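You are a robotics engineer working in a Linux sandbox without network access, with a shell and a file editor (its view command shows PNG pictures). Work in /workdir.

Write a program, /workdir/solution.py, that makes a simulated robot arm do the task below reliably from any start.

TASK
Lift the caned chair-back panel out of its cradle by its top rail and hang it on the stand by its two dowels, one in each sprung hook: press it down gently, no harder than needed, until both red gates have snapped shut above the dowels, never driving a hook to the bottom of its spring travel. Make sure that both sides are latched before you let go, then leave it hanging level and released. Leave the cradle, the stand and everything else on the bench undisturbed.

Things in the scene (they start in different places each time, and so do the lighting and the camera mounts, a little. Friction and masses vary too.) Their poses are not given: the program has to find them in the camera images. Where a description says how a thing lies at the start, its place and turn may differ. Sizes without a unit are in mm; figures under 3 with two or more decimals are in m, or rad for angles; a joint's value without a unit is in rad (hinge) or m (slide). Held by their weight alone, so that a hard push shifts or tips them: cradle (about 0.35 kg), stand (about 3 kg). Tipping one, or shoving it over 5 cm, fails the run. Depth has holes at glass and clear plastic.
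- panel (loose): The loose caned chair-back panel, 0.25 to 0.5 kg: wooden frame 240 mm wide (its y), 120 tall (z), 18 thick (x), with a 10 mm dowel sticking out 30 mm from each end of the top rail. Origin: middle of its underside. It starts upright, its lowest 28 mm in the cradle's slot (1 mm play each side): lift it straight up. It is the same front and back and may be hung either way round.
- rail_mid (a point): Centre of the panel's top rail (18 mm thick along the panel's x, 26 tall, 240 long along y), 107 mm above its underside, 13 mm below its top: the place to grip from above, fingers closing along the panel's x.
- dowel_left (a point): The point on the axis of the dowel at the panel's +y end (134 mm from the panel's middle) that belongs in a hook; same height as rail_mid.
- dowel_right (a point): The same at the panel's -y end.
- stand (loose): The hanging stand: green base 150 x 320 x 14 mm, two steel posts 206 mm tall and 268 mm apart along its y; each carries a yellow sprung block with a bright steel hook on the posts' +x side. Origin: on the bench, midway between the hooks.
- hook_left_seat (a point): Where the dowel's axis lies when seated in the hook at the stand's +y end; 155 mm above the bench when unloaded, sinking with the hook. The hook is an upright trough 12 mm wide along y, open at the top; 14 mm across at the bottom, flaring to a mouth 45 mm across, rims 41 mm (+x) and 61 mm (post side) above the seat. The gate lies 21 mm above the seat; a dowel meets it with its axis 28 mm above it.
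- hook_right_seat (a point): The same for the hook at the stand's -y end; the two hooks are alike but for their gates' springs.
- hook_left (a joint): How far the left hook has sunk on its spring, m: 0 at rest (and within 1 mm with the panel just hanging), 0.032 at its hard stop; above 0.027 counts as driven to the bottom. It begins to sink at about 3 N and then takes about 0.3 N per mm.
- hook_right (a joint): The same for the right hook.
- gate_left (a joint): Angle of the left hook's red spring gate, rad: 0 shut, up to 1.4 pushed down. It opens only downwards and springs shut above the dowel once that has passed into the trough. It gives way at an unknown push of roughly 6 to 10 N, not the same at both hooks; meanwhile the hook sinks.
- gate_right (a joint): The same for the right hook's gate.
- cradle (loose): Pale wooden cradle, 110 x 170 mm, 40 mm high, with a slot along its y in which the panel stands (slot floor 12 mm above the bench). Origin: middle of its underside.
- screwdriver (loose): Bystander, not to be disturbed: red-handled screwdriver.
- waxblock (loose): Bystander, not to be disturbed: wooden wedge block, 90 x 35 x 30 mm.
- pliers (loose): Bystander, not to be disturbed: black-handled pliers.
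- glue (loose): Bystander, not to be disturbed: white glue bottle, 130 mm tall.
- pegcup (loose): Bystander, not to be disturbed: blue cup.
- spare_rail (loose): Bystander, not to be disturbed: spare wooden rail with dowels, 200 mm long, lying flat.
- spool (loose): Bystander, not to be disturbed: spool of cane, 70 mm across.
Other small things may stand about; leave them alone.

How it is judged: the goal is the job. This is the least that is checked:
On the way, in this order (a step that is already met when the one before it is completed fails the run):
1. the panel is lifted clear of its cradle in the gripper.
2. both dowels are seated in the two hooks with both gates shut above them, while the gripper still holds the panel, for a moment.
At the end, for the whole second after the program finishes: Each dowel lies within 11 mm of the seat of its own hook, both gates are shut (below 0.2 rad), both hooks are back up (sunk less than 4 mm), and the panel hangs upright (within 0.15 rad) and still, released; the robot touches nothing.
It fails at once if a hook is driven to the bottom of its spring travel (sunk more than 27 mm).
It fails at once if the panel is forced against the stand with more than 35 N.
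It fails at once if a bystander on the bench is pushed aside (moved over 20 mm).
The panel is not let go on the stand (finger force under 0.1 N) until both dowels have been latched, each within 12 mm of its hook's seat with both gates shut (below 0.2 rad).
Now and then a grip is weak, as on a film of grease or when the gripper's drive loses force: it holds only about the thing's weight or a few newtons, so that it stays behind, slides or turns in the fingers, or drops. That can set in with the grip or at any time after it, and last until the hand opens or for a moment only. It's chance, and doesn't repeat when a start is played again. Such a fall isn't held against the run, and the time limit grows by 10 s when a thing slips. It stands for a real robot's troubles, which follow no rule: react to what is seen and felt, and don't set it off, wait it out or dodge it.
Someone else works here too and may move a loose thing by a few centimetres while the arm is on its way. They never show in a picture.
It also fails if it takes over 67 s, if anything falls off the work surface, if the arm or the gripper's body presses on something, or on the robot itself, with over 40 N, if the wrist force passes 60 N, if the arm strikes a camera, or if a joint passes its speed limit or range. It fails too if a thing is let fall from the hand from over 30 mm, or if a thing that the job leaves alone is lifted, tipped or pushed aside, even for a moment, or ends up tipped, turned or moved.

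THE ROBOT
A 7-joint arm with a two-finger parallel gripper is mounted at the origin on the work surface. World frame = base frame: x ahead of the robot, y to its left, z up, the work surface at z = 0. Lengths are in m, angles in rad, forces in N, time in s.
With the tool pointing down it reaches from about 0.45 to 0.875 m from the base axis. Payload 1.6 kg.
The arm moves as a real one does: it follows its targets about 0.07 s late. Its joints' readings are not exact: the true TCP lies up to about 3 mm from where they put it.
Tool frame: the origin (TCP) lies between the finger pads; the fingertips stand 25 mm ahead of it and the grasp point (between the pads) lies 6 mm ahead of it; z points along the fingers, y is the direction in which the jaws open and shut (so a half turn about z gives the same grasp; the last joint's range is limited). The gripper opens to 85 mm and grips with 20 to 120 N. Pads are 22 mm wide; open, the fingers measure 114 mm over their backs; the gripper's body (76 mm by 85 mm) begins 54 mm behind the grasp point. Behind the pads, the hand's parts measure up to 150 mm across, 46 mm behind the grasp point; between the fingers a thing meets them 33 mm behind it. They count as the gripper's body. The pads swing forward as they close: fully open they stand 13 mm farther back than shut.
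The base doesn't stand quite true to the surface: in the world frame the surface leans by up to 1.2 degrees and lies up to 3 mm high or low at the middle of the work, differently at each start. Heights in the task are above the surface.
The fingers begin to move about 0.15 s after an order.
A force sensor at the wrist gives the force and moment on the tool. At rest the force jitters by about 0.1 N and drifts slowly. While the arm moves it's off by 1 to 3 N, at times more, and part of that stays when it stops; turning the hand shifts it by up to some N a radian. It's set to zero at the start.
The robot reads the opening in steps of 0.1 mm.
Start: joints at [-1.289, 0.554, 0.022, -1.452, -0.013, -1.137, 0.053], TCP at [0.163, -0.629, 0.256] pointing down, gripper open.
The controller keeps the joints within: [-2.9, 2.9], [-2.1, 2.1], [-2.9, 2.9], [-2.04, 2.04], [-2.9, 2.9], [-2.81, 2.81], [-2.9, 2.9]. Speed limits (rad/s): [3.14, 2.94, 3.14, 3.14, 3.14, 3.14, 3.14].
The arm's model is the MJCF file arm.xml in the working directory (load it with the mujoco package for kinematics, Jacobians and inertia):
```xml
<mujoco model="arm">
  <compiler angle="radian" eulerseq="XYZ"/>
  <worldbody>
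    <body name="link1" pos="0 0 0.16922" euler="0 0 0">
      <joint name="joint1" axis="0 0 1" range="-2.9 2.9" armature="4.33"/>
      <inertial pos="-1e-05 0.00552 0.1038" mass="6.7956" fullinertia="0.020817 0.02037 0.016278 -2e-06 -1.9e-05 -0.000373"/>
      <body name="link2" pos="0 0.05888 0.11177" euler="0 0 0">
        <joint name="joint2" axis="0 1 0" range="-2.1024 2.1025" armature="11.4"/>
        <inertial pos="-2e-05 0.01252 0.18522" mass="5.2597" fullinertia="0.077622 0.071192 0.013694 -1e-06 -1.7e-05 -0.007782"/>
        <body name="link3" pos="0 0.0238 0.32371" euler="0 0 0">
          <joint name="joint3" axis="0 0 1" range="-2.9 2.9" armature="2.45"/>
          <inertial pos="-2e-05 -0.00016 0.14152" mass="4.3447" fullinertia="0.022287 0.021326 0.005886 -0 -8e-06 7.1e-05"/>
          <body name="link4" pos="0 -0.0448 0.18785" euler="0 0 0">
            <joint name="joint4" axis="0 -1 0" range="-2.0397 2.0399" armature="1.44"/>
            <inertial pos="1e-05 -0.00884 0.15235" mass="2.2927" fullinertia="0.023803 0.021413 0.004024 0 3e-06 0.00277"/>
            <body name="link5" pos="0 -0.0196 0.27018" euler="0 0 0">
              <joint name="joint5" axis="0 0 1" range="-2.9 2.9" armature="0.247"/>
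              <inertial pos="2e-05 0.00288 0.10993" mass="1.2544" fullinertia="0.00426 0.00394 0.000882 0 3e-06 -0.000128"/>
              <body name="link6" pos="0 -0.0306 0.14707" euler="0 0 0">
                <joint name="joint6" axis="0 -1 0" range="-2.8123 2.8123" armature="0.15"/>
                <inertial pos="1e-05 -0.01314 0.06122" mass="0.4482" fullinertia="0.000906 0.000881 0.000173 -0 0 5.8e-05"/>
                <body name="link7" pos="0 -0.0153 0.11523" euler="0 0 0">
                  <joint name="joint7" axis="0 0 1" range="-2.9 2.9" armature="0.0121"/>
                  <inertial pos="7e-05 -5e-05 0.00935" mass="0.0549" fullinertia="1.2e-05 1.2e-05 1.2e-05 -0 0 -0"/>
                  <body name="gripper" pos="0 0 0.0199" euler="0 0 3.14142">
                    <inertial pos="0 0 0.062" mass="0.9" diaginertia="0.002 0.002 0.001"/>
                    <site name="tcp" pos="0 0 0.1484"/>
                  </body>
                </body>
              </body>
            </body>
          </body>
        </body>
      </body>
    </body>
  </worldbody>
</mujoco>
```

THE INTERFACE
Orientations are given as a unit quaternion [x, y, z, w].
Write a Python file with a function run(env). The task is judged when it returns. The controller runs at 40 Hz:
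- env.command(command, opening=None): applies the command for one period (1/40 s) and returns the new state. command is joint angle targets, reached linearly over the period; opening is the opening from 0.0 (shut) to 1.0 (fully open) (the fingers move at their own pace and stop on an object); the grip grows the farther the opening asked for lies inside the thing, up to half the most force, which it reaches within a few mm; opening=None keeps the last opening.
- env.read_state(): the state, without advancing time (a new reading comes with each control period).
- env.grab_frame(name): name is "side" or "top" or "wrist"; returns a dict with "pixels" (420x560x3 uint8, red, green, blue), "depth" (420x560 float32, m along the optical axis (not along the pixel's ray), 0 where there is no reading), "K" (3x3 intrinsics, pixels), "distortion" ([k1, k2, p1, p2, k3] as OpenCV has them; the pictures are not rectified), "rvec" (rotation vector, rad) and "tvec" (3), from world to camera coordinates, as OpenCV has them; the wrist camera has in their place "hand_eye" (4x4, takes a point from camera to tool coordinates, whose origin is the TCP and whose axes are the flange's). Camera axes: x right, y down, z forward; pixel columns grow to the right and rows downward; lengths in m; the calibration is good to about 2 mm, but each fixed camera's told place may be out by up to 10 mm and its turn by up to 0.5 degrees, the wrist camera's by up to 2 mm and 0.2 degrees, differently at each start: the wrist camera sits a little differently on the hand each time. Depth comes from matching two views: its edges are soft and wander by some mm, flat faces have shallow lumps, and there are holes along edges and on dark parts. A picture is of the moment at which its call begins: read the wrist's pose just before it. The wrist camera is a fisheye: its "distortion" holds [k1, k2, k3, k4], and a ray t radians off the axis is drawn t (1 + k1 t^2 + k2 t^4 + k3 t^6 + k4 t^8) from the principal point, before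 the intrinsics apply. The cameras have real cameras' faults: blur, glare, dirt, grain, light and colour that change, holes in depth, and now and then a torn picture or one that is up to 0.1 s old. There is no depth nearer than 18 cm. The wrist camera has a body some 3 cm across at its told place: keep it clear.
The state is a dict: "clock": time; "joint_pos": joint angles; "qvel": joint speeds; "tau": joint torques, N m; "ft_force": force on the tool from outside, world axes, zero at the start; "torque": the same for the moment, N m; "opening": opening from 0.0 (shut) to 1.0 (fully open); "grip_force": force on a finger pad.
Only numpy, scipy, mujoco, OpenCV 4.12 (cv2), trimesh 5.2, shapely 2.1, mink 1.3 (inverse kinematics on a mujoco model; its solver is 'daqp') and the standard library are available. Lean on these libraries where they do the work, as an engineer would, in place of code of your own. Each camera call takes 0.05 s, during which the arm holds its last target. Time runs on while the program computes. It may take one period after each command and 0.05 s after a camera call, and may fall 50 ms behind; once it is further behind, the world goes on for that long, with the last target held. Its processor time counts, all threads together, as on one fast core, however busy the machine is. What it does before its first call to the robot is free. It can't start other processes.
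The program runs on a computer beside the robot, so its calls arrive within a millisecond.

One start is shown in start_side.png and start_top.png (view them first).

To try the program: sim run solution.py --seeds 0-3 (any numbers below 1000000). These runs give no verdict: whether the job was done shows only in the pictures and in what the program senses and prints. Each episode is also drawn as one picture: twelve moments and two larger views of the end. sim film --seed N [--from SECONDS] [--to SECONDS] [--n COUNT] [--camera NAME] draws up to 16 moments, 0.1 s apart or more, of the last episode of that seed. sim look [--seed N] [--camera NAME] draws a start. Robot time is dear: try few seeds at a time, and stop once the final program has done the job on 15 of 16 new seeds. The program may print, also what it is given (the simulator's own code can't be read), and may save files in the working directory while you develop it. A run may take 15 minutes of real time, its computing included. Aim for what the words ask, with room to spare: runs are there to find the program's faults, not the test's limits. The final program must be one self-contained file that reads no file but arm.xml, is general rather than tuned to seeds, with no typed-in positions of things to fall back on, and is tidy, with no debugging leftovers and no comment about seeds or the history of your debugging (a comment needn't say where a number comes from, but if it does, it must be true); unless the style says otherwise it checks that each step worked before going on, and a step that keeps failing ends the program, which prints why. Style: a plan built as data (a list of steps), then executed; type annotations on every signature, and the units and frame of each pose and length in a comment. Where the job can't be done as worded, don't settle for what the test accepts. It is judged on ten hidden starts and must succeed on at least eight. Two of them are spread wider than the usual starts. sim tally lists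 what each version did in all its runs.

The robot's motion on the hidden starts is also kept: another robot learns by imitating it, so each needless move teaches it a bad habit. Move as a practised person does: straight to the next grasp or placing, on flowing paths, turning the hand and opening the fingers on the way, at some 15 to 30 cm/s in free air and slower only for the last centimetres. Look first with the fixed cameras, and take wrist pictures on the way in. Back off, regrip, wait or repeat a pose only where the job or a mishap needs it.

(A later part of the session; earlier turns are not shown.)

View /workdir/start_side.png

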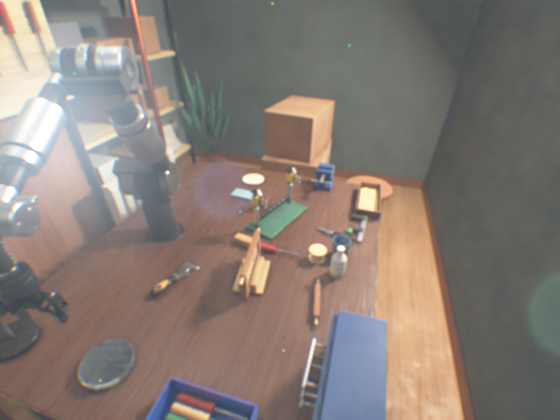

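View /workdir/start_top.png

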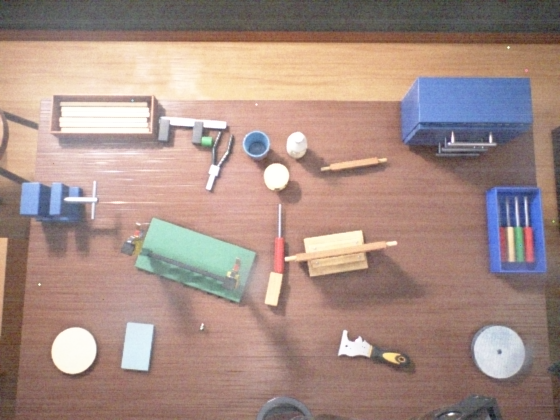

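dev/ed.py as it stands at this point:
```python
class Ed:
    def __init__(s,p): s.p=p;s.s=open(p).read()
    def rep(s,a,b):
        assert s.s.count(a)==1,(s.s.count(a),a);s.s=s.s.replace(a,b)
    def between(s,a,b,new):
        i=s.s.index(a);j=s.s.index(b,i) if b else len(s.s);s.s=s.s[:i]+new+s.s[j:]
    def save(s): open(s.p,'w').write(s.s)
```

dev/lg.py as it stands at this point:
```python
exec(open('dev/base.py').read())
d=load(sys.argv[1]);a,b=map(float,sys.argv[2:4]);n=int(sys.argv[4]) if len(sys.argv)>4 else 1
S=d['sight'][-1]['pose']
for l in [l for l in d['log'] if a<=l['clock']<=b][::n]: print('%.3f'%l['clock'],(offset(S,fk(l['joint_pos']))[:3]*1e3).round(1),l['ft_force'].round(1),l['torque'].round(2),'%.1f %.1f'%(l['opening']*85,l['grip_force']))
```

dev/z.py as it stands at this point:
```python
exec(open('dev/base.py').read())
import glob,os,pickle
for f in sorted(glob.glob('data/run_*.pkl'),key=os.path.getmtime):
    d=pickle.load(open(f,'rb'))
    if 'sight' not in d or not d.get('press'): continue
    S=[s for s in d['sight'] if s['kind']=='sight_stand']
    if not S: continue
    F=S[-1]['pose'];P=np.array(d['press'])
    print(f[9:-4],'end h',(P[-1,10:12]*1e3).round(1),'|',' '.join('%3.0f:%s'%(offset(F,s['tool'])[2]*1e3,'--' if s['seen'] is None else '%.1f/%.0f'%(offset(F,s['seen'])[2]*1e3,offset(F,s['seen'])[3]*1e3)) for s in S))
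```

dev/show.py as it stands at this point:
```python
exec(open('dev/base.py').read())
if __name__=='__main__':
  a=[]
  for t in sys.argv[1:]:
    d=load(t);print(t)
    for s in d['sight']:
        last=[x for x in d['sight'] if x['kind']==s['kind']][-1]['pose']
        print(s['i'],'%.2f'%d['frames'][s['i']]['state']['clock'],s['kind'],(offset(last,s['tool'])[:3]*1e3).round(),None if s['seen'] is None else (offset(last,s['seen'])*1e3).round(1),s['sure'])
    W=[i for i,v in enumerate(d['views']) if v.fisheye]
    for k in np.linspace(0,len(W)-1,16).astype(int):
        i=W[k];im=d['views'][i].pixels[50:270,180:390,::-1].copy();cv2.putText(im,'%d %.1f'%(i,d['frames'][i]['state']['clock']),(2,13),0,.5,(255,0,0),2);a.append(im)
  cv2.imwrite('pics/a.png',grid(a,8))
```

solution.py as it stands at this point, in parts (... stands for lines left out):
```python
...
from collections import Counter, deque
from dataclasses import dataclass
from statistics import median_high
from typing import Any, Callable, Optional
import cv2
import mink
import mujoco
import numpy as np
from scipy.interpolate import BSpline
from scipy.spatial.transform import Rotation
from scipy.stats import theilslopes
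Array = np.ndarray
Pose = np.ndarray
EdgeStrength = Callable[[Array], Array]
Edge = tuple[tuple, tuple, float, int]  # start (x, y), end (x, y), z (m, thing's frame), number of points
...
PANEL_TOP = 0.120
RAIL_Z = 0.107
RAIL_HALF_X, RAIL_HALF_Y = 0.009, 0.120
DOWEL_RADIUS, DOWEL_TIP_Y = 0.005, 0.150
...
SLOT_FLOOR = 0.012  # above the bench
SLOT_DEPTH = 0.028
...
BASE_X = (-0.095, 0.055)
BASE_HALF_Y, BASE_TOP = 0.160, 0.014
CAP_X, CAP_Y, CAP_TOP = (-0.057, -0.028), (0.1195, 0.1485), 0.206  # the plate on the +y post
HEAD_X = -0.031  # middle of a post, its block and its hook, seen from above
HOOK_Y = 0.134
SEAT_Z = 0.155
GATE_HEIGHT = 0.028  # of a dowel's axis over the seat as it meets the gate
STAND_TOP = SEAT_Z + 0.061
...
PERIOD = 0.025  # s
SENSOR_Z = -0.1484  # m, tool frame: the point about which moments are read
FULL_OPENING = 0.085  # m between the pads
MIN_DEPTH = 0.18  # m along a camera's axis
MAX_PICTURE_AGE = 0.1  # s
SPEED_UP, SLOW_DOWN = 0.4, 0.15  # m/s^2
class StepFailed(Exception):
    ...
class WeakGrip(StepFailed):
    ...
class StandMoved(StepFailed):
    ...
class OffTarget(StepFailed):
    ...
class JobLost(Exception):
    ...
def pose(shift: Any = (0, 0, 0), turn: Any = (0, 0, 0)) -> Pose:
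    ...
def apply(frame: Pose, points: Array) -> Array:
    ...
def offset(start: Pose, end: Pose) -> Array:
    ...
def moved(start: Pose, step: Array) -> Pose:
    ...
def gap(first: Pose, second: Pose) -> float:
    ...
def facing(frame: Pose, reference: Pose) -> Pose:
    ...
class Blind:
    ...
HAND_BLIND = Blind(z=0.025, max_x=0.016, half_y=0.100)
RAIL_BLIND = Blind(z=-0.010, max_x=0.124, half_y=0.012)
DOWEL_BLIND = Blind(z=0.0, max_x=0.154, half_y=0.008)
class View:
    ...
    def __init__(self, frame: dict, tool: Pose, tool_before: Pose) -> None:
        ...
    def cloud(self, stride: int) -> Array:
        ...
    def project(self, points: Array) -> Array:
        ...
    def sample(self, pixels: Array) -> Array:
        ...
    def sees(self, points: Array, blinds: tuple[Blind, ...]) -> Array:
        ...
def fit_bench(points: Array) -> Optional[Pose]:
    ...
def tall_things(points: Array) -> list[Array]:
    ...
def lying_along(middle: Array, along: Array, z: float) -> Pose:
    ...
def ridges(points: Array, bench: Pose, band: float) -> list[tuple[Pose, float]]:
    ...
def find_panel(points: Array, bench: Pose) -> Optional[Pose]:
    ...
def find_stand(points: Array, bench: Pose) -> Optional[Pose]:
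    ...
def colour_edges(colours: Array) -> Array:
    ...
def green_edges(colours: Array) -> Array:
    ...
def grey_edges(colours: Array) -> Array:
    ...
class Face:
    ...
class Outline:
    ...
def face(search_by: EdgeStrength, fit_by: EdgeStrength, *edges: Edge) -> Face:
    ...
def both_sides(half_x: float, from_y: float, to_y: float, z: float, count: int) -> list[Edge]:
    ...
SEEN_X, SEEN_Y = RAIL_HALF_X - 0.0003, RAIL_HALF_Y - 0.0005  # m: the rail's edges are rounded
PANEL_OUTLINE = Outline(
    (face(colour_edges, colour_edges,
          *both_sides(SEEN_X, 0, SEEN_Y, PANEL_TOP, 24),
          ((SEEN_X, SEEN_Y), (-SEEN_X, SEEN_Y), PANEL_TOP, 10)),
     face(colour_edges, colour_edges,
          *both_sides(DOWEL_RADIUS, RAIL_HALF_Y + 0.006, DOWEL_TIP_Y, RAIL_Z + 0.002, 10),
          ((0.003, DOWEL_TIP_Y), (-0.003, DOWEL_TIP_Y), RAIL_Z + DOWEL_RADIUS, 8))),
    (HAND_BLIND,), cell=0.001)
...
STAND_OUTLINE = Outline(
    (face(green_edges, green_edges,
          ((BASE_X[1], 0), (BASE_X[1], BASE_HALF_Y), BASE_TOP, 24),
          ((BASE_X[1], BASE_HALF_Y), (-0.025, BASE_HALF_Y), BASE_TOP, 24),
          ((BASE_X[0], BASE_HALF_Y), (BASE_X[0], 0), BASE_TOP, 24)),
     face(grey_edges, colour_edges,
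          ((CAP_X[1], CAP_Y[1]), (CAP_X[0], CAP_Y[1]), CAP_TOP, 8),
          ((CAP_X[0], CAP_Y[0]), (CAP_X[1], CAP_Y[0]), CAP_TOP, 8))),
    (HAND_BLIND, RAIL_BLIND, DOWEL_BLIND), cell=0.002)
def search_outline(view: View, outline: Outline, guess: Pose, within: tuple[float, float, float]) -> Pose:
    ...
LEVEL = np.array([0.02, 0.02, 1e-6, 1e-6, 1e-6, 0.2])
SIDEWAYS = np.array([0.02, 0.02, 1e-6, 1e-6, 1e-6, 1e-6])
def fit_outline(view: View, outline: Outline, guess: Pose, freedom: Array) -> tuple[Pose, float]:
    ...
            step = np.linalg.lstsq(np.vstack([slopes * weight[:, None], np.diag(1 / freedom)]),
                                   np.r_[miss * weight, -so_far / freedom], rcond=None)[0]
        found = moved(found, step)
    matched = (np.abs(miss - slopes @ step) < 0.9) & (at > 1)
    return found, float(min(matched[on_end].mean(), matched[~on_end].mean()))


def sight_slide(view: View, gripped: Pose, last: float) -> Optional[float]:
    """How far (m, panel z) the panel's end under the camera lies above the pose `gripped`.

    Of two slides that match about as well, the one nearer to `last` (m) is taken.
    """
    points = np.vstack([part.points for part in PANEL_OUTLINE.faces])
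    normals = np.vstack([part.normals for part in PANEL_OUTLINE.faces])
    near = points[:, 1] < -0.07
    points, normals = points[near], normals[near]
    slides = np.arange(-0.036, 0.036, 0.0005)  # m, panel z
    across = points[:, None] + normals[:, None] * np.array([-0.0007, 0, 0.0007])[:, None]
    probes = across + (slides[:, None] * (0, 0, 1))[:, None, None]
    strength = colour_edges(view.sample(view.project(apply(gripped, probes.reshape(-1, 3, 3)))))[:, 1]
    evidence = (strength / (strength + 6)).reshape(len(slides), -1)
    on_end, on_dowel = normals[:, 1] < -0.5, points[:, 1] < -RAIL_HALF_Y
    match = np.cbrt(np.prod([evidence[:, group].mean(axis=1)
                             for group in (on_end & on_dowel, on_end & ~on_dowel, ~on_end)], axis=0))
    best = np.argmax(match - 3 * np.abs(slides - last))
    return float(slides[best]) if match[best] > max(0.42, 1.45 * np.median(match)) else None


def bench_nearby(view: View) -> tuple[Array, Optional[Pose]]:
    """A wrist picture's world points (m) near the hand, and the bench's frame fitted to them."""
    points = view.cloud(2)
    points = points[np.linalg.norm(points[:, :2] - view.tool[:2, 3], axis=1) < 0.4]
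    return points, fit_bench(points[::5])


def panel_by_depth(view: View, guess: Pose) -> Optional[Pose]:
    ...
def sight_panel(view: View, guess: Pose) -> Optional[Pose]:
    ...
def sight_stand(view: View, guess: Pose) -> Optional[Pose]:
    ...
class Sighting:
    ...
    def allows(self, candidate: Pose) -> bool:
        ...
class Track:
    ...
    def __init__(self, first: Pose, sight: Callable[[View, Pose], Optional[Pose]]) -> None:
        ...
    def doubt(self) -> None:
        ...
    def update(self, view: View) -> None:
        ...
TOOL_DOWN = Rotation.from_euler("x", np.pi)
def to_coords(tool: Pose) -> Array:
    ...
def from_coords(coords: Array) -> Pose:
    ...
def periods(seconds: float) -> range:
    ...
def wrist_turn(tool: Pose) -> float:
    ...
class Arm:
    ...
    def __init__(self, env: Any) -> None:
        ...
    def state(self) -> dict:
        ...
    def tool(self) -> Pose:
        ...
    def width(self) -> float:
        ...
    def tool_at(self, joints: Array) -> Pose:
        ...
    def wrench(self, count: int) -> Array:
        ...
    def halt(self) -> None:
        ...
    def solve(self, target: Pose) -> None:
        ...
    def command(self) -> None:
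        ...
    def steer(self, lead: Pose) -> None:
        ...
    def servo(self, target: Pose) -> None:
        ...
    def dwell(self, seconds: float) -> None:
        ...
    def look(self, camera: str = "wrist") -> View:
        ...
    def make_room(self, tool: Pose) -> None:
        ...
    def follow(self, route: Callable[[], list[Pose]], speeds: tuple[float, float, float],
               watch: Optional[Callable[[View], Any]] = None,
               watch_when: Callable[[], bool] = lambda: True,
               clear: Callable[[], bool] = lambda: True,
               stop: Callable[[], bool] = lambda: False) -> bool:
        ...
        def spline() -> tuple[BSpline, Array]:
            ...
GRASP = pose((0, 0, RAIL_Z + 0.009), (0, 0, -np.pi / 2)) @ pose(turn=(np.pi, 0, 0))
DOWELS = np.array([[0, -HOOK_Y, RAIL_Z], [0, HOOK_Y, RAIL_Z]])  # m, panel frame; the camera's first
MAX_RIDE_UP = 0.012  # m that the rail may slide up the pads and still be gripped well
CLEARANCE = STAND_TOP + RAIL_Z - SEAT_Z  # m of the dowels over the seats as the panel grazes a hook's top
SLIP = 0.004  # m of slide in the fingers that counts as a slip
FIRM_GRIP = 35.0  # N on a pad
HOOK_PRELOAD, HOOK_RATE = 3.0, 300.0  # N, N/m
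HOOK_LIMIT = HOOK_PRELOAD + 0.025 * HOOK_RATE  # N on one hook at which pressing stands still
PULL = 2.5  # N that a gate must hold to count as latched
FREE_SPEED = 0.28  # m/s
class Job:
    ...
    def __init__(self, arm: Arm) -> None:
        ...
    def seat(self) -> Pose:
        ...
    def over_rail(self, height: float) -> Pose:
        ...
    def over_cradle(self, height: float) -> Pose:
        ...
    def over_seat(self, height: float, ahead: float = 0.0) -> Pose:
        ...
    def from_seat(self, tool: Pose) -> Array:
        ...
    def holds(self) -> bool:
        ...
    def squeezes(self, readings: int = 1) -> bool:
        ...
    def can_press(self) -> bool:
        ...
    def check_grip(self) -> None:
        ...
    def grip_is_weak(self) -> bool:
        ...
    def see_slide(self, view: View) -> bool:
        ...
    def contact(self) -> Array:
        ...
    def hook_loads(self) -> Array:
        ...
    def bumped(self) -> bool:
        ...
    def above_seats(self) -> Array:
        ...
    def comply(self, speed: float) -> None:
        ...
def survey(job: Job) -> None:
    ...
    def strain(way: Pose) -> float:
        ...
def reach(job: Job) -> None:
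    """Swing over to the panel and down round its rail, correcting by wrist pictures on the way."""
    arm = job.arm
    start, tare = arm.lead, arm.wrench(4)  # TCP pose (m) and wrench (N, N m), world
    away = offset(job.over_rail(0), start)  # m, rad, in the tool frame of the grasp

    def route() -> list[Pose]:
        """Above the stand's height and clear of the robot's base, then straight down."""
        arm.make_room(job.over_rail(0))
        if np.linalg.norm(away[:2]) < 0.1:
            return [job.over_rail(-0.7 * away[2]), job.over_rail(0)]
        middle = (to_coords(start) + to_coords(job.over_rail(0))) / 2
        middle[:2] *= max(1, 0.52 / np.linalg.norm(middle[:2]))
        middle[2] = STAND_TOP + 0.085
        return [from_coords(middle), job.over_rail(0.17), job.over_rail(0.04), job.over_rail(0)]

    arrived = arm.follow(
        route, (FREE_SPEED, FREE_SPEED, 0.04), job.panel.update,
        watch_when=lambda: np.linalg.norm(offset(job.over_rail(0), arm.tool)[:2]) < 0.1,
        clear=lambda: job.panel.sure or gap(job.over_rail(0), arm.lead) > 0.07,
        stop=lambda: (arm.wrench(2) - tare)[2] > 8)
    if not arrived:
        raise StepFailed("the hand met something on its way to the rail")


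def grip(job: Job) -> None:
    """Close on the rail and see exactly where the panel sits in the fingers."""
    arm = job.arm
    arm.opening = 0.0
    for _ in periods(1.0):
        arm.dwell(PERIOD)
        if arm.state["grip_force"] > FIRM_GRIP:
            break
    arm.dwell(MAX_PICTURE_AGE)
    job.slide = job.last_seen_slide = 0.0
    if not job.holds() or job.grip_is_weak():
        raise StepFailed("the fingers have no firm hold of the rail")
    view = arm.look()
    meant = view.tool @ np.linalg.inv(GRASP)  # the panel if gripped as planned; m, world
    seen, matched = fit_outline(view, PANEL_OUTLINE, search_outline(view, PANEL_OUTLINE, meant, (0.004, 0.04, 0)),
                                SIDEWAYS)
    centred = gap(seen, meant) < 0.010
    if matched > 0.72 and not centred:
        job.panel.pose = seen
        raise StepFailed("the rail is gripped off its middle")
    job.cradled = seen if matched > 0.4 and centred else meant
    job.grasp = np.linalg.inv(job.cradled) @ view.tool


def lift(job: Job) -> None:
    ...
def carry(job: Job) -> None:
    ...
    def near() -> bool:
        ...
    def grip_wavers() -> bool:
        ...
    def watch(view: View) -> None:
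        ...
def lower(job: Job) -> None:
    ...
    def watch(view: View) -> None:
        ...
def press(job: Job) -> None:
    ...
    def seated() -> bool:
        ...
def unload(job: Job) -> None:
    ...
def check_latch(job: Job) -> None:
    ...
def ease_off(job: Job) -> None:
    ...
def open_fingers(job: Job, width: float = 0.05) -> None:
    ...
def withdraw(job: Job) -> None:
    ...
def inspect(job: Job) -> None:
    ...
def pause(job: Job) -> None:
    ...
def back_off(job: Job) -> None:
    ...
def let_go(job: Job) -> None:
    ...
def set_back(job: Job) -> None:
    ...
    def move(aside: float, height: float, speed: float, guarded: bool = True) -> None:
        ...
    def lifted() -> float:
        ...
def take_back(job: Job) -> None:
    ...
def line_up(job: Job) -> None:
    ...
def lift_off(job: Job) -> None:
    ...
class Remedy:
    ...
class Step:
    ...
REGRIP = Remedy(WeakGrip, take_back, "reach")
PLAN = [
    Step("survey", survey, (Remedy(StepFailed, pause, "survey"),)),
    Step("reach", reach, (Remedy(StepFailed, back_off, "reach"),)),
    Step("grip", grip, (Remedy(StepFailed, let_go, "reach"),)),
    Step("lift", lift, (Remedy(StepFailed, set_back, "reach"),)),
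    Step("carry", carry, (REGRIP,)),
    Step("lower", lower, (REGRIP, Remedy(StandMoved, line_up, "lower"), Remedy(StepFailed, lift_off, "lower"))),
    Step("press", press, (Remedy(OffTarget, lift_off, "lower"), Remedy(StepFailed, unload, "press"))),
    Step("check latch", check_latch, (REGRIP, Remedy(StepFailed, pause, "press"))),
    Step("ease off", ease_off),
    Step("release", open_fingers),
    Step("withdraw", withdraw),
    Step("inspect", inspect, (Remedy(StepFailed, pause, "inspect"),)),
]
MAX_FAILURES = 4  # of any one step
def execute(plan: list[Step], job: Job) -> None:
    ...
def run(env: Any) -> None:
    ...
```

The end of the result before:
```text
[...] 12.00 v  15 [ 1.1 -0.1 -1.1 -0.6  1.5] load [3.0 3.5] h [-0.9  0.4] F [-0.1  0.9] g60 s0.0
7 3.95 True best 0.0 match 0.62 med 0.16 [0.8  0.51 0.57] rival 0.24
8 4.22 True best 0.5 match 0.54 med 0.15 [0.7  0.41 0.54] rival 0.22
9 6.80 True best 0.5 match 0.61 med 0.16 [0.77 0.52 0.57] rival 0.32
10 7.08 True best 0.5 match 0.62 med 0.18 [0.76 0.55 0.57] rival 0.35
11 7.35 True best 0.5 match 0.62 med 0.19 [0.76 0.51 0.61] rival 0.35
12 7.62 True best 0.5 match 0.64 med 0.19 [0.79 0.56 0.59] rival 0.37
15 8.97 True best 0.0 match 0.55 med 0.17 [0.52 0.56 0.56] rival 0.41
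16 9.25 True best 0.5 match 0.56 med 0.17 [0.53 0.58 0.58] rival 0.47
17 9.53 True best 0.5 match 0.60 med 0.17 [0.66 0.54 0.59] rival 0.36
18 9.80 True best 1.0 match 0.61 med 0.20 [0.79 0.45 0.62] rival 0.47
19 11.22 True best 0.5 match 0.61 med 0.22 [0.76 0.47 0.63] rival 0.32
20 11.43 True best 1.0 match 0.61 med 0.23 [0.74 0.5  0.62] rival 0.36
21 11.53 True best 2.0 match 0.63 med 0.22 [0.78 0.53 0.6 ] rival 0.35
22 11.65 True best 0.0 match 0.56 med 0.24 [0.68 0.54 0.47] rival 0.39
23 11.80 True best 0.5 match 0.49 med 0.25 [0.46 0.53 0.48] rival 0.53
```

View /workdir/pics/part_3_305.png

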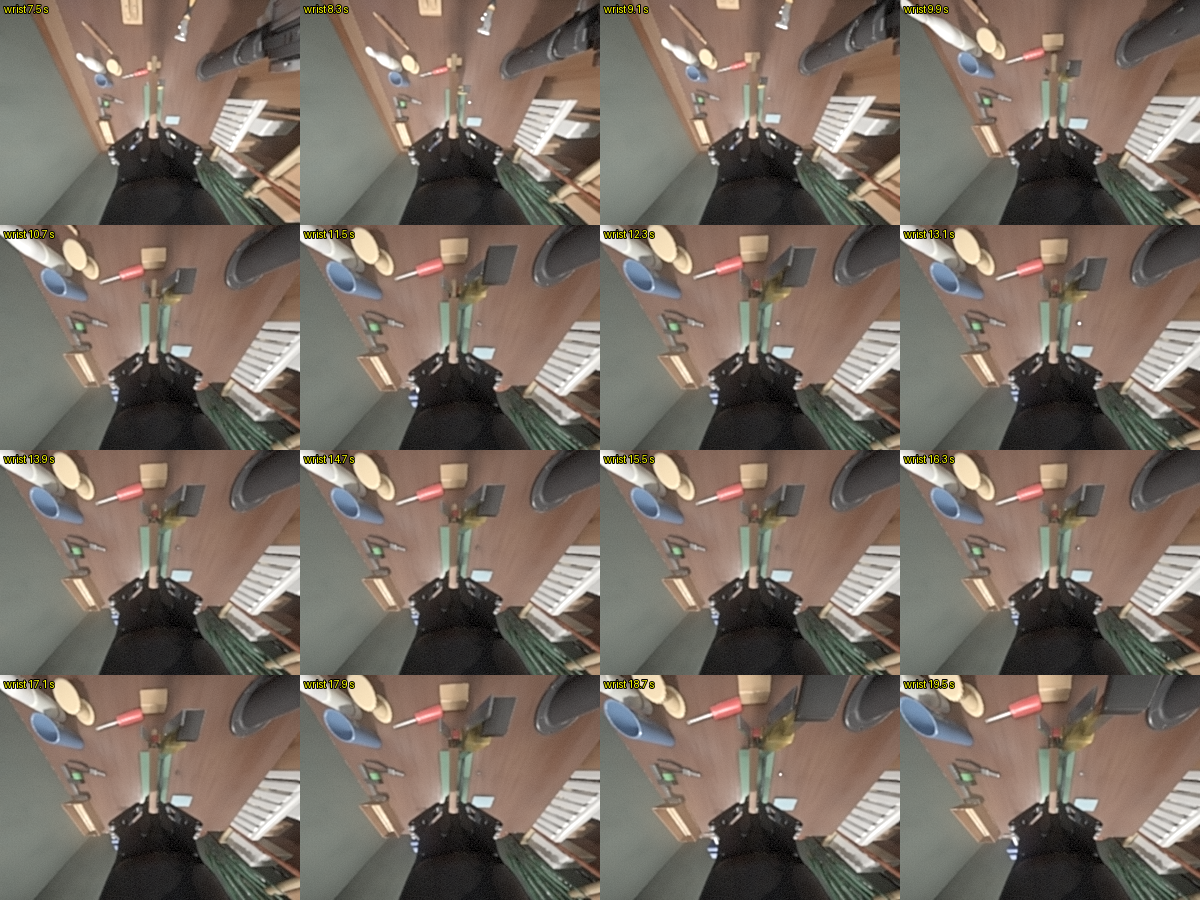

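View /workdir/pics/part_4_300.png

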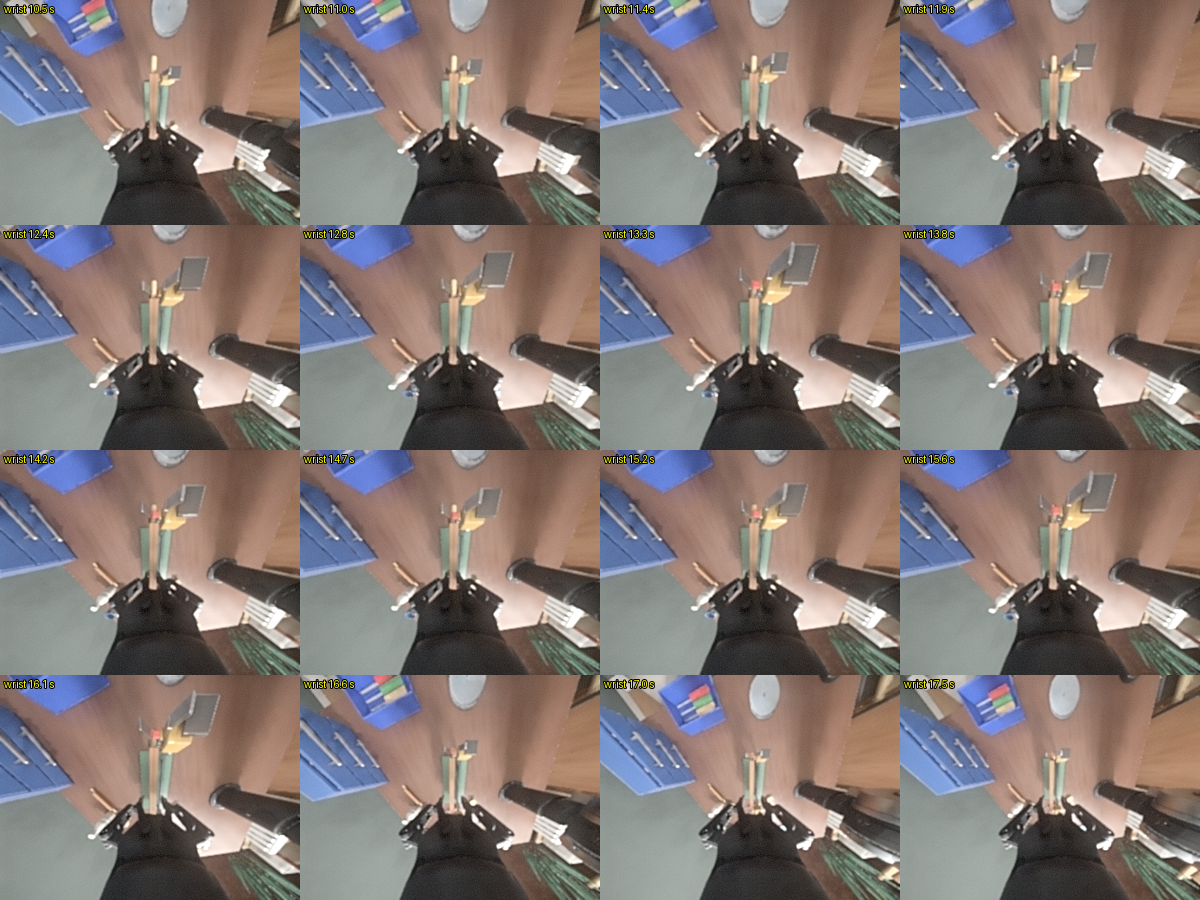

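```bash
cd /workdir && cat > dev/sl3.py <<'EOF'
exec(open('dev/base.py').read())
import glob
src=open('solution.py').read();src=src[src.index('def sight_slide'):src.index('def bench_nearby')]
src=src[:src.rindex('    return')]+'    return slides,match,np.array([evidence[:,g].mean(1) for g in (on_end & on_dowel, on_end & ~on_dowel, ~on_end)]),best,points\n'
exec(src.replace('def sight_slide','def ss'))
R=[];ALL=[]
for f in sorted(glob.glob('data/run_*.pkl'),key=os.path.getmtime):
    try: d=load(f[9:-4])
    except Exception: continue
    for rec in d.get('slide',[]):
        if len(rec)!=4: continue
        i,r,sl,g=rec;v=d['views'][i];G=v.tool@np.linalg.inv(g);s,m,ev,b,pts=ss(v,G,sl)
        far=abs(s-s[b])>.005;k=np.flatnonzero(far)[m[far].argmax()]
        R.append((m[k]-m[b],f[9:-4],i,s,m,ev,b,k,v,G,pts))
        ALL.append((f[9:-4],i,sl,{k_:x for k_,x in d['frames'][i].items() if k_!='depth'},v.tool,G))
pickle.dump(ALL,open('/tmp/slides.pkl','wb'))
print('camera in panel frame',(np.linalg.inv(G)@v.camera)[:3,3])
R.sort(key=lambda r:-r[0]);a=[]
for dm,t,i,s,m,ev,b,k,v,G,pts in R[:12]:
    print(t,i,'best %.1f %.2f'%(s[b]*1e3,m[b]),ev[:,b].round(2),'rival %.1f %.2f'%(s[k]*1e3,m[k]),ev[:,k].round(2))
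    px=v.project(apply(G,pts));c=px.mean(0).astype(int)
    im=cv2.resize(v.pixels[c[1]-40:c[1]+30,c[0]-25:c[0]+25,::-1],None,fx=4,fy=4,interpolation=cv2.INTER_CUBIC)
    for z,col in((s[b],(0,255,0)),(s[k],(255,0,255))):
        for p in v.project(apply(G,pts+(0,0,z)))[::2]: cv2.circle(im,tuple(((p-c+(25,40)+.5)*4).astype(int)),1,col,-1)
    pl=np.full((280,150,3),255,np.uint8)
    for e,col in zip(list(ev)+[m],((0,0,255),(0,160,0),(255,0,0),(0,0,0))): cv2.polylines(pl,[np.c_[np.arange(len(s)),279-e*280].astype(np.int32)],False,col)
    a.append(np.hstack([im,pl]))
cv2.imwrite('pics/a.png',grid(a,4))
EOF
python dev/sl3.py
```

View /workdir/pics/a.png

```text
camera in panel frame [ 0.008 -0.078  0.234]
0.01548 22 best 5.5 0.35 [0.46 0.26 0.35] rival 31.0 0.42 [0.61 0.33 0.36]
-0.00572 23 best 0.5 0.49 [0.46 0.53 0.48] rival 30.5 0.53 [0.67 0.62 0.36]
0.01428 10 best -0.5 0.48 [0.35 0.49 0.65] rival 25.0 0.50 [0.7  0.43 0.43]
0.00086 21 best 2.5 0.56 [0.46 0.61 0.64] rival 31.5 0.57 [0.68 0.64 0.43]
0.00086 19 best 1.0 0.48 [0.3  0.64 0.57] rival 30.0 0.48 [0.64 0.39 0.44]
-0.01047 23 best -1.0 0.42 [0.25 0.61 0.49] rival 25.5 0.41 [0.44 0.38 0.42]
0.02193 9 best -0.5 0.48 [0.73 0.25 0.61] rival 12.5 0.46 [0.76 0.31 0.42]
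0.01548 21 best 17.5 0.44 [0.83 0.34 0.3 ] rival 23.5 0.42 [0.6  0.37 0.33]
0.02939 23 best 2.0 0.59 [0.46 0.76 0.59] rival 7.5 0.56 [0.6  0.52 0.58]
0.00086 20 best 2.5 0.58 [0.48 0.62 0.66] rival 31.5 0.55 [0.63 0.59 0.44]
0.01428 11 best -1.0 0.62 [0.58 0.64 0.65] rival 7.5 0.58 [0.78 0.44 0.58]
0.00755 19 best 3.0 0.49 [0.4  0.49 0.61] rival -2.0 0.45 [0.25 0.59 0.61]
```

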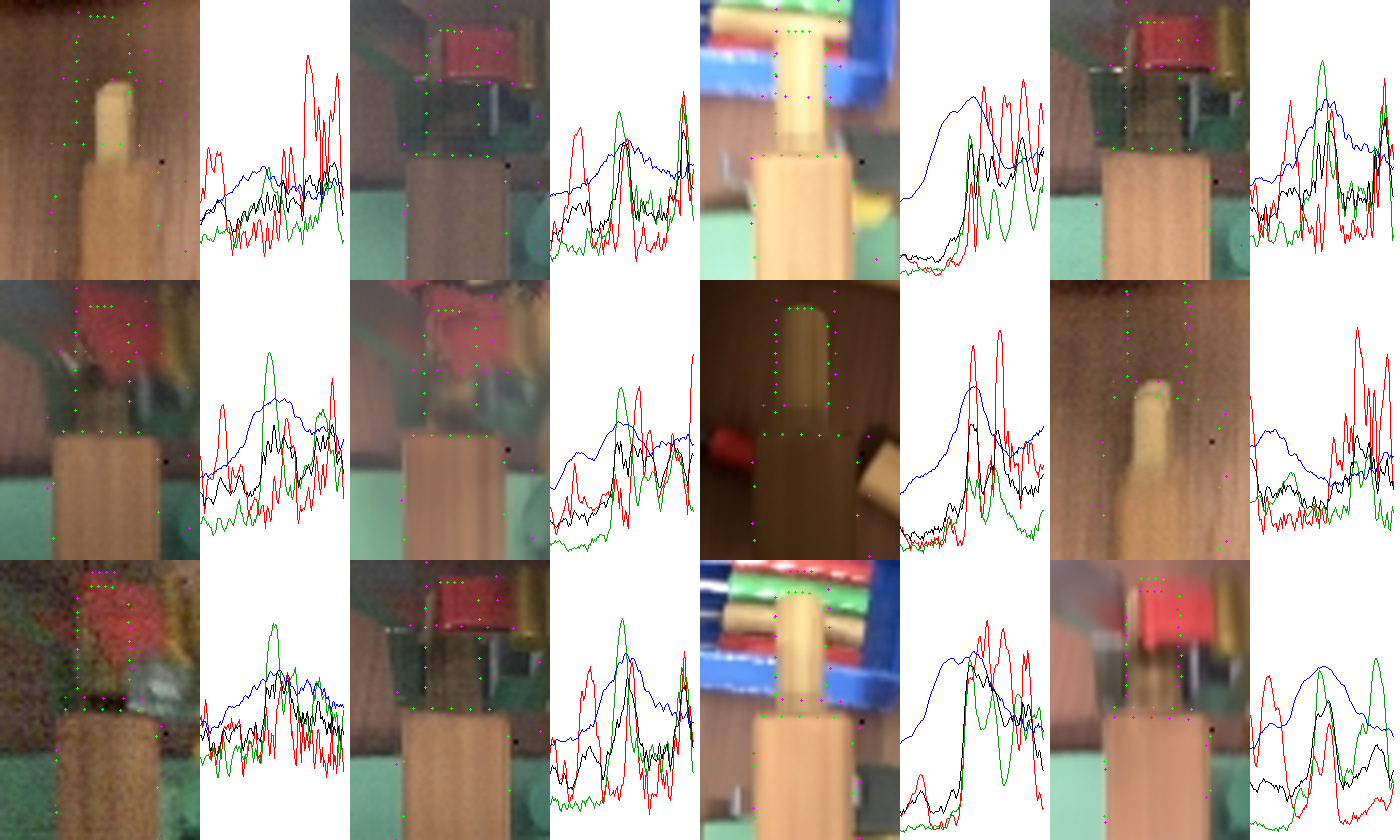

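```bash
cd /workdir && cat > dev/sl4.py <<'EOF'
exec(open('dev/sl3.py').read().split('R=[]')[0])
ALL=pickle.load(open('/tmp/slides.pkl','rb'));E=[]
for t,i,sl,f,tool,G in ALL:
    v=View(dict(f,depth=None),tool,tool);s,m,ev,b,_=ss(v,G,sl);E.append((t,i,sl,ev,s[b]))
gone={('0.01548',21),('0.01548',22)};slipruns={'0.01428','0.01045','-0.01477','0.01548'}
for floor,w,pen in[(0,(1/3,1/3,1/3),0),(0,(1/3,1/3,1/3),.3),(.4,(1/3,1/3,1/3),.3),(.5,(1/3,1/3,1/3),.3),(.6,(1/3,1/3,1/3),.3),(.5,(.2,.4,.4),.3),(0,(.2,.4,.4),.3)]:
    M=[];A=[];C=[];D=[];Gn=[];diff=[]
    for t,i,sl,ev,old in E:
        e=ev.copy();e[0]=np.maximum(e[0],floor);m=np.prod(e**np.array(w)[:,None],0)
        ins=np.r_[np.full(10,ev[1][0]),np.maximum.accumulate(ev[1])[:-10]]
        sc=m-pen*ins;b=np.argmax(sc-3*abs(s-sl))
        if (t,i) in gone: Gn.append((round(s[b]*1e3),round(m[b],2),round(m[b]/np.median(m),2)));continue
        M.append(sc[b]-sc[abs(s-s[b])>.005].max());A.append(m[b]);C.append(m[b]/np.median(m))
        if t not in slipruns: D.append(abs(s[b]-sl)*1e3)
        if abs(s[b]-old)>.0031: diff.append((t,i,round(old*1e3),round(s[b]*1e3)))
    print(floor,np.round(w,2),pen,'\n margin',np.sort(M)[:5].round(2),'match',np.sort(A)[:5].round(2),'contrast',np.sort(C)[:5].round(2),'err',np.sort(D)[-6:].round(1),'\n gone',np.array(Gn).tolist(),diff)
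EOF
python dev/sl4.py
```

```text
0 [0.33 0.33 0.33] 0 
 margin [-0.04 -0.02 -0.01 -0.    0.01] match [0.42 0.48 0.48 0.48 0.48] contrast [1.43 1.48 1.5  1.52 1.53] err [ 3.5  3.5  7.5  7.7  8.  10.5] 
 gone [[18.0, 0.44, 1.75], [6.0, 0.35, 1.3]] []
0 [0.33 0.33 0.33] 0.3 
 margin [0.03 0.04 0.05 0.05 0.06] match [0.42 0.42 0.45 0.48 0.48] contrast [1.35 1.37 1.4  1.43 1.46] err [3.  3.5 4.  5.5 6.2 9. ] 
 gone [[18.0, 0.44, 1.75], [-2.0, 0.31, 1.15]] [('0.00755', 19, 3, -2), ('-0.00936', 19, 13, -1), ('0.00086', 21, 3, -2), ('0.00798', 21, 4, -3), ('0.01428', 8, 1, -3), ('0.01428', 34, 4, 0)]
0.4 [0.33 0.33 0.33] 0.3 
 margin [0.03 0.05 0.05 0.06 0.07] match [0.48 0.48 0.48 0.49 0.51] contrast [1.29 1.3  1.37 1.39 1.4 ] err [3.  3.  3.  3.  6.2 9. ] 
 gone [[18.0, 0.44, 1.38], [-2.0, 0.39, 1.21]] [('0.00755', 19, 3, -1), ('0.03023', 19, 0, -5), ('-0.00936', 19, 13, 0), ('0.00086', 20, 3, -1), ('0.00086', 21, 3, -1), ('0.00798', 21, 4, -2), ('-0.01919', 20, 2, -2), ('0.01428', 8, 1, -3), ('0.01428', 34, 4, 0), ('0.02939', 11, 2, -2)]
0.5 [0.33 0.33 0.33] 0.3 
 margin [-0.    0.02  0.02  0.03  0.04] match [0.46 0.48 0.52 0.53 0.53] contrast [1.29 1.3  1.35 1.38 1.38] err [3.  3.  3.  3.  6.2 9. ] 
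 gone [[18.0, 0.44, 1.3], [-2.0, 0.42, 1.25]] [('0.00755', 19, 3, -1), ('0.03023', 19, 0, -5), ('-0.00936', 19, 13, 0), ('0.00086', 20, 3, -1), ('0.00086', 21, 3, -1), ('0.00798', 21, 4, -2), ('-0.01047', 25, 2, -2), ('-0.01919', 20, 2, -2), ('0.01428', 7, 0, -4), ('0.01428', 8, 1, -4), ('0.01428', 34, 4, 0), ('0.02939', 11, 2, -2)]
0.6 [0.33 0.33 0.33] 0.3 
 margin [-0.01 -0.    0.02  0.02  0.03] match [0.48 0.49 0.53 0.54 0.55] contrast [1.29 1.3  1.3  1.31 1.33] err [3.  3.7 5.  5.  6.2 9. ] 
 gone [[18.0, 0.44, 1.24], [-2.0, 0.44, 1.29]] [('0.00755', 19, 3, -1), ('0.03023', 18, 1, -3), ('0.03023', 19, 0, -5), ('-0.00936', 19, 13, 0), ('0.00086', 20, 3, -1), ('0.00086', 21, 3, -1), ('0.00798', 21, 4, -2), ('0.02392', 10, 0, -5), ('0.02392', 12, 0, -5), ('-0.01047', 25, 2, -2), ('-0.01919', 20, 2, -2), ('0.01045', 17, 10, 3), ('0.01428', 7, 0, -4), ('0.01428', 8, 1, -4), ('0.01428', 34, 4, 0), ('0.02939', 10, 2, -2), ('0.02939', 11, 2, -2)]
0.5 [0.2 0.4 0.4] 0.3 
 margin [-0.02 -0.01  0.    0.01  0.04] match [0.45 0.45 0.51 0.51 0.52] contrast [1.35 1.36 1.36 1.41 1.41] err [3.  3.  3.  3.  6.2 9. ] 
 gone [[-18.0, 0.37, 1.2], [-2.0, 0.4, 1.35]] [('0.00755', 19, 3, -1), ('0.03023', 19, 0, -5), ('-0.00936', 19, 13, 0), ('0.00086', 20, 3, -1), ('0.00086', 21, 3, -1), ('0.00798', 21, 4, -2), ('-0.01047', 25, 2, -2), ('-0.01919', 20, 2, -2), ('0.01045', 17, 10, 3), ('0.01428', 7, 0, -4), ('0.01428', 8, 1, -4), ('0.01428', 34, 4, 0), ('0.02939', 10, 2, -2), ('0.02939', 11, 2, -2)]
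0 [0.2 0.4 0.4] 0.3 
 margin [0.04 0.05 0.07 0.08 0.09] match [0.45 0.45 0.47 0.49 0.5 ] contrast [1.45 1.47 1.5  1.5  1.51] err [3.  3.5 4.  5.5 6.2 9. ] 
 gone [[17.0, 0.39, 1.47], [-2.0, 0.34, 1.27]] [('0.00755', 19, 3, -2), ('-0.00936', 19, 13, -1), ('0.00086', 21, 3, -2), ('0.00798', 21, 4, -3), ('0.01428', 7, 0, -3), ('0.01428', 8, 1, -3), ('0.01428', 34, 4, 0)]
```

```bash
cd /workdir && cat > dev/e6.py <<'EOF'
import sys; sys.path.insert(0,'dev')
from ed import Ed
e=Ed('solution.py')
e.between('''    match = np.cbrt(''','''    return float(slides[best])''','''    tip, end, sides = (evidence[:, group].mean(axis=1) for group in (on_end & on_dowel, on_end & ~on_dowel, ~on_end))
    match = tip ** 0.2 * end ** 0.4 * sides ** 0.4  # a shut gate hides most of the dowel's tip
    # The rail's top is plain, so an edge with another one short of it is not the rail's end.
    edge_before = np.pad(np.maximum.accumulate(end)[:-10], (10, 0), mode="edge")
    best = np.argmax(match - 0.3 * edge_before - 3 * np.abs(slides - last))
''')
e.save()
EOF
python dev/e6.py; awk 'length>120' solution.py; cat > dev/sl5.py <<'EOF'
exec(open('dev/base.py').read())
ALL=pickle.load(open('/tmp/slides.pkl','rb'));rows={};a=[]
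pts=np.vstack([p.points for p in PANEL_OUTLINE.faces]);pts=pts[pts[:,1]<-.07]
for t,i,sl,f,tool,G in ALL:
    v=View(dict(f,depth=None),tool,tool);z=sight_slide(v,G,sl);rows.setdefault(t,[]).append('--' if z is None else '%g'%round(z*1e3,1))
    if z is not None and (abs(z-sl)>.0032 or (t,i)==('-0.00936',19)):
        c=v.project(apply(G,pts)).mean(0).astype(int)
        im=cv2.resize(v.pixels[c[1]-40:c[1]+30,c[0]-25:c[0]+25,::-1],None,fx=4,fy=4,interpolation=cv2.INTER_CUBIC)
        for p in v.project(apply(G,pts+(0,0,z)))[::2]: cv2.circle(im,tuple(((p-c+(25,40)+.5)*4).astype(int)),1,(0,255,0),-1)
        cv2.putText(im,'%s %d: %.1f'%(t,i,z*1e3),(2,273),0,.5,(255,255,0),1);a.append(im)
for t,r in rows.items(): print(t,' '.join(r))
cv2.imwrite('pics/a.png',grid(a,7))
EOF
python dev/sl5.py
```

View /workdir/pics/a.png

```text
0.00755 1 1 -1.5 -1.5 1 -1.5 -1.5 -1.5 0.5 0 0 1 -2
0.03023 0.5 0.5 0 0 0 -2.5 -2.5 -2.5 -2.5 -2.5 -2.5 -0.5 -2.5 -2.5
-0.01777 -1 -1 -1 -1 -1 -1 -1 1 1 1 1 0.5 0.5 2 0 1
-0.00936 0 -0.5 -1 -0.5 0 0 0 0 0 0.5 1 1.5 -1 1.5 0.5
0.02193 0 0 -1.5 0.5 1 0 0 0 2 0 0 1.5 1 1.5
0.00086 -1.5 0 -1.5 0 -1.5 -0.5 -0.5 -0.5 -0.5 -1 -0.5 1 -2 -0.5 -2
0.00798 -1 -0.5 -1 -0.5 -1 -0.5 -1 -0.5 -0.5 -1 -1 0 0 0.5 -3 0
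0.02122 -0.5 -0.5 0 -0.5 -0.5 0 0 0 0 0 0 0.5 1.5 0 -0.5
0.02392 0 0 -1 0 -0.5 -1 -1 -1 0 0.5 1 1 0 0
0.02671 -0.5 -1 -0.5 0 -0.5 -0.5 -0.5 -0.5 -0.5 -0.5 -0.5 0.5 0.5 -1 0
-0.01047 0.5 0 0 0.5 0.5 0.5 0 0 0.5 -2 0.5 0.5 1 0 -1 -1 -0.5
-0.01919 -0.5 -0.5 -1 -1 -1 -1 -1 -1 -0.5 -1 -0.5 -0.5 0 -1 -0.5
0.01177 -0.5 -1 -0.5 -1 -1 -1 -1 -0.5 -0.5 -0.5 -1 -0.5 -0.5 0 1 -1 0
0.01629 -0.5 -0.5 0 0 0 2 0 0 0 -1 -1.5 -1.5 0.5 -1
0.00211 -0.5 -0.5 -0.5 -0.5 -0.5 -0.5 -0.5 -0.5 -0.5 -0.5 -0.5 -2 -2.5 -1.5 -1.5
-0.01477 0 0 0 -0.5 0 0 0 0 0 0.5 1.5 2.5 4.5 5 5
0.01045 -1 -0.5 0 0 0 0.5 0.5 0 0.5 0.5 9.5 18.5 21 19.5 19.5 19 19 18 18 17.5
0.01428 -3.5 -3.5 -1.5 -1 -1 -1.5 -1.5 -1.5 -1.5 3 15.5 14 14 14 14 14 14 14.5 14 14.5 14.5 0.5 0 0 0 0.5 0 0 0 0 0.5 1.5 1 -0.5 1
0.01548 -0.5 -4.5 -4.5 -0.5 -0.5 -0.5 -0.5 0.5 -- -- 0 0.5 -1.5 -1.5 -1.5 -1.5 -1.5 -1 -1.5 -0.5 0 -1 -2
0.02939 0 -0.5 0 0.5 1 1.5 0 0 -1 0 -0.5 0.5 1.5 2 -- 0 0 0 0 0 -0.5 -1.5
-0.00572 0 0.5 0.5 0.5 0.5 0 0 0 0 0 -0.5 0.5 1 -0.5 -0.5
```

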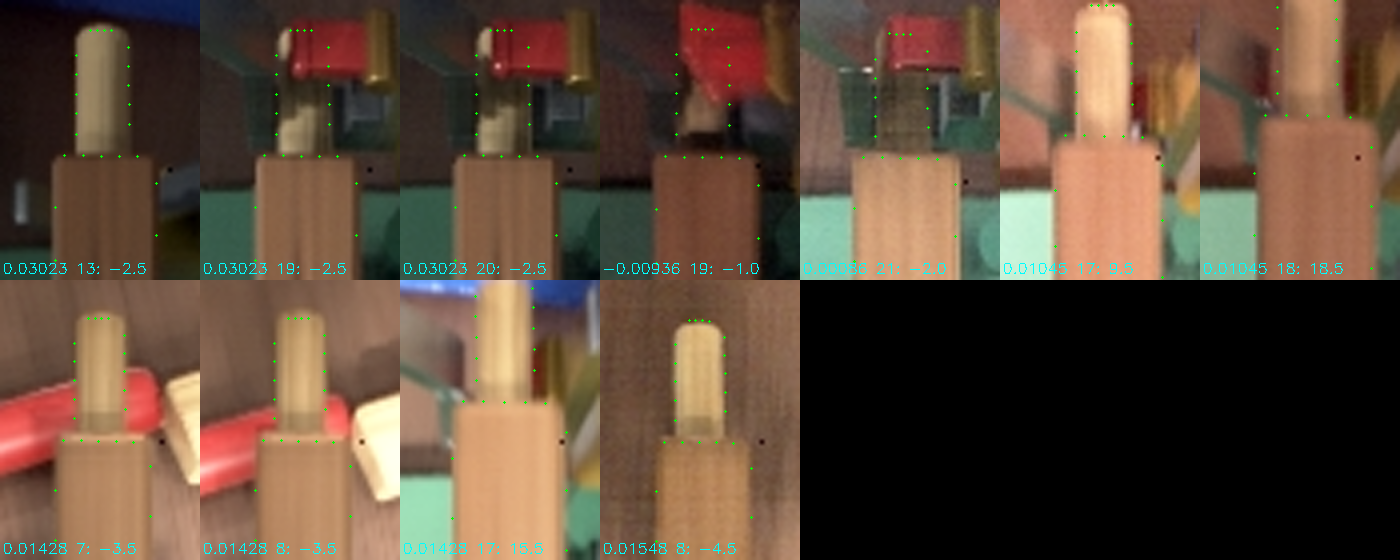

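```bash
cd /workdir && sed -i 's/accumulate(end)\[:-10\], (10, 0)/accumulate(end)[:-20], (20, 0)/' solution.py && python dev/sl5.py
```

```text
0.00755 1.5 1.5 -1.5 -1.5 1.5 -1.5 -1.5 -1.5 0.5 0.5 0 2 2.5
0.03023 1 1 0.5 0.5 0.5 -1.5 -1.5 -1.5 -1.5 -1.5 -1 0.5 -1 -1
-0.01777 -1 -1.5 -1.5 -1 -1 -1 -1 1 1 1 1 0.5 2.5 2 2 2
-0.00936 0 0 -0.5 0.5 0.5 0.5 0.5 0.5 0.5 1 1 2 3 2 2
0.02193 0 0 -1.5 0.5 1 0 0 0 2 0 0 4 2 1.5
0.00086 0 0 -1.5 0.5 0 0 0 0 0 0 0.5 1.5 0.5 2 2
0.00798 -0.5 1 -0.5 -0.5 -0.5 -0.5 -0.5 0 0 0 0 0.5 1 1 2 0.5
0.02122 -0.5 -0.5 0.5 0 0 0 0 0 0 2 0.5 1 2 0 -0.5
0.02392 0.5 0.5 1.5 0 0 -0.5 -1 -0.5 0 0.5 1 1 0 0
0.02671 -0.5 -0.5 -0.5 0 0 -0.5 -0.5 -0.5 -0.5 -0.5 0 0.5 0.5 -0.5 0
-0.01047 0.5 0.5 0 0.5 0.5 0.5 0 0 0.5 -2 0.5 1.5 1.5 0 -1 0.5 0.5
-0.01919 -1 -0.5 -1 -1 -1 -1 -0.5 -0.5 -0.5 -0.5 0 0 1 0 0
0.01177 0 -0.5 0 -0.5 -0.5 -0.5 -0.5 0 0 -0.5 -0.5 -0.5 0 0 1.5 0.5 0
0.01629 0 1.5 0.5 0 0 2 0.5 0.5 0 -0.5 -1.5 -1 0.5 -0.5
0.00211 0 0 0.5 0 0 0 -0.5 -0.5 0 0 -0.5 -1 -2 -1 -1.5
-0.01477 -0.5 0 0 -0.5 -0.5 -0.5 0 0 0 0.5 1.5 2.5 4.5 5 5.5
0.01045 -0.5 1 0 0 0 0.5 0.5 0 0.5 0.5 9.5 18.5 21 20 20 19 19 18 19 18
0.01428 0 0.5 -1.5 -1 -1.5 -1 -1 -1.5 -1 3 15.5 15 15.5 15 15 15 15.5 15.5 14 15 15 0.5 0 0.5 0 0.5 0 0 0 0 0.5 1.5 1 0 1
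0.01548 -0.5 -4.5 -4.5 -0.5 -0.5 -0.5 -0.5 0.5 -- -- 0 0.5 -1.5 -1.5 -0.5 -0.5 -1.5 -0.5 -1 -0.5 0 -0.5 -1.5
0.02939 0.5 0 0 2 2 1.5 0 1.5 1.5 1.5 2 1 1.5 2.5 2 0 0 0 0 0 -0.5 -1.5
-0.00572 0 0 0.5 0.5 0.5 0.5 0.5 0.5 0.5 1 0.5 1 2 -0.5 0
```

```bash
cd /workdir && cat > dev/e7.py <<'EOF'
import sys; sys.path.insert(0,'dev')
from ed import Ed
e=Ed('solution.py')
e.rep('''    arm = job.arm
    pressed_to =''','''    arm = job.arm
    print(f"The panel may have slipped by {1000 * job.slide:.0f} mm: trying the gates with a light pull.")
    pressed_to =''')
e.save()
EOF
python dev/e7.py; md5sum solution.py; sim run solution.py --seeds 400-407 | grep -v -e printed
```

```text
2150f6d3176bdbb51646128cbc793b1c  solution.py
seed 400: ran (16.55 s, 0.05 s of it while the program computed)
  peaks (forces smoothed over 0.04 s; joint_speed as a share of its limit): {'wrist_N': 18.3, 'joint_speed': 0.21}
    The panel may have slipped by 0 mm: trying the gates with a light pull.
    Done: the panel hangs latched on the stand.
seed 401: ran (14.75 s, 0.05 s of it while the program computed)
  peaks (forces smoothed over 0.04 s; joint_speed as a share of its limit): {'wrist_N': 9.76, 'joint_speed': 0.2}; upsets: ['stand was moved 19 mm at 8.0 s']
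    'lower' failed at 8.3 s: the panel touched the stand too high up
    Done: the panel hangs latched on the stand.
seed 402: ran (14.65 s, 0.05 s of it while the program computed)
  peaks (forces smoothed over 0.04 s; joint_speed as a share of its limit): {'wrist_N': 10.46, 'joint_speed': 0.24}; upsets: ['stand was moved 20 mm at 2.1 s']
    Done: the panel hangs latched on the stand.
seed 403: ran (16.25 s)
  peaks (forces smoothed over 0.04 s; joint_speed as a share of its limit): {'wrist_N': 9.73, 'joint_speed': 0.19}; upsets: ['stand was moved 28 mm at 9.6 s']
    'lower' failed at 10.0 s: the stand is not where it was
    Done: the panel hangs latched on the stand.
seed 404: ran (19.55 s)
  peaks (forces smoothed over 0.04 s; joint_speed as a share of its limit): {'wrist_N': 16.73, 'joint_speed': 0.28}; upsets: ['stand was moved 27 mm at 8.1 s']
    'press' failed at 10.0 s: a dowel has missed its hook
    The panel may have slipped by -6 mm: trying the gates with a light pull.
    Done: the panel hangs latched on the stand.
seed 405: ran (15.6 s)
  peaks (forces smoothed over 0.04 s; joint_speed as a share of its limit): {'wrist_N': 9.96, 'joint_speed': 0.19}
    'lift' failed at 5.5 s: the grip is too weak to lift the panel
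    Done: the panel hangs latched on the stand.
seed 406: ran (12.82 s)
  peaks (forces smoothed over 0.04 s; joint_speed as a share of its limit): {'wrist_N': 9.66, 'joint_speed': 0.24}
    Done: the panel hangs latched on the stand.
seed 407: ran (16.1 s)
  peaks (forces smoothed over 0.04 s; joint_speed as a share of its limit): {'wrist_N': 15.3, 'joint_speed': 0.26}
    'lower' failed at 6.9 s: the stand is not where it was
    The panel may have slipped by 0 mm: trying the gates with a light pull.
    Done: the panel hangs latched on the stand.
seed 400 drawn, picture: /workdir/pics/film_94_400.png
seed 401 drawn, picture: /workdir/pics/film_94_401.png
seed 402 drawn, picture: /workdir/pics/film_94_402.png
seed 403 drawn, picture: /workdir/pics/film_94_403.png
seed 404 drawn, picture: /workdir/pics/film_94_404.png
seed 405 drawn, picture: /workdir/pics/film_94_405.png
seed 406 drawn, picture: /workdir/pics/film_94_406.png
seed 407 drawn, picture: /workdir/pics/film_94_407.png
8 run
```

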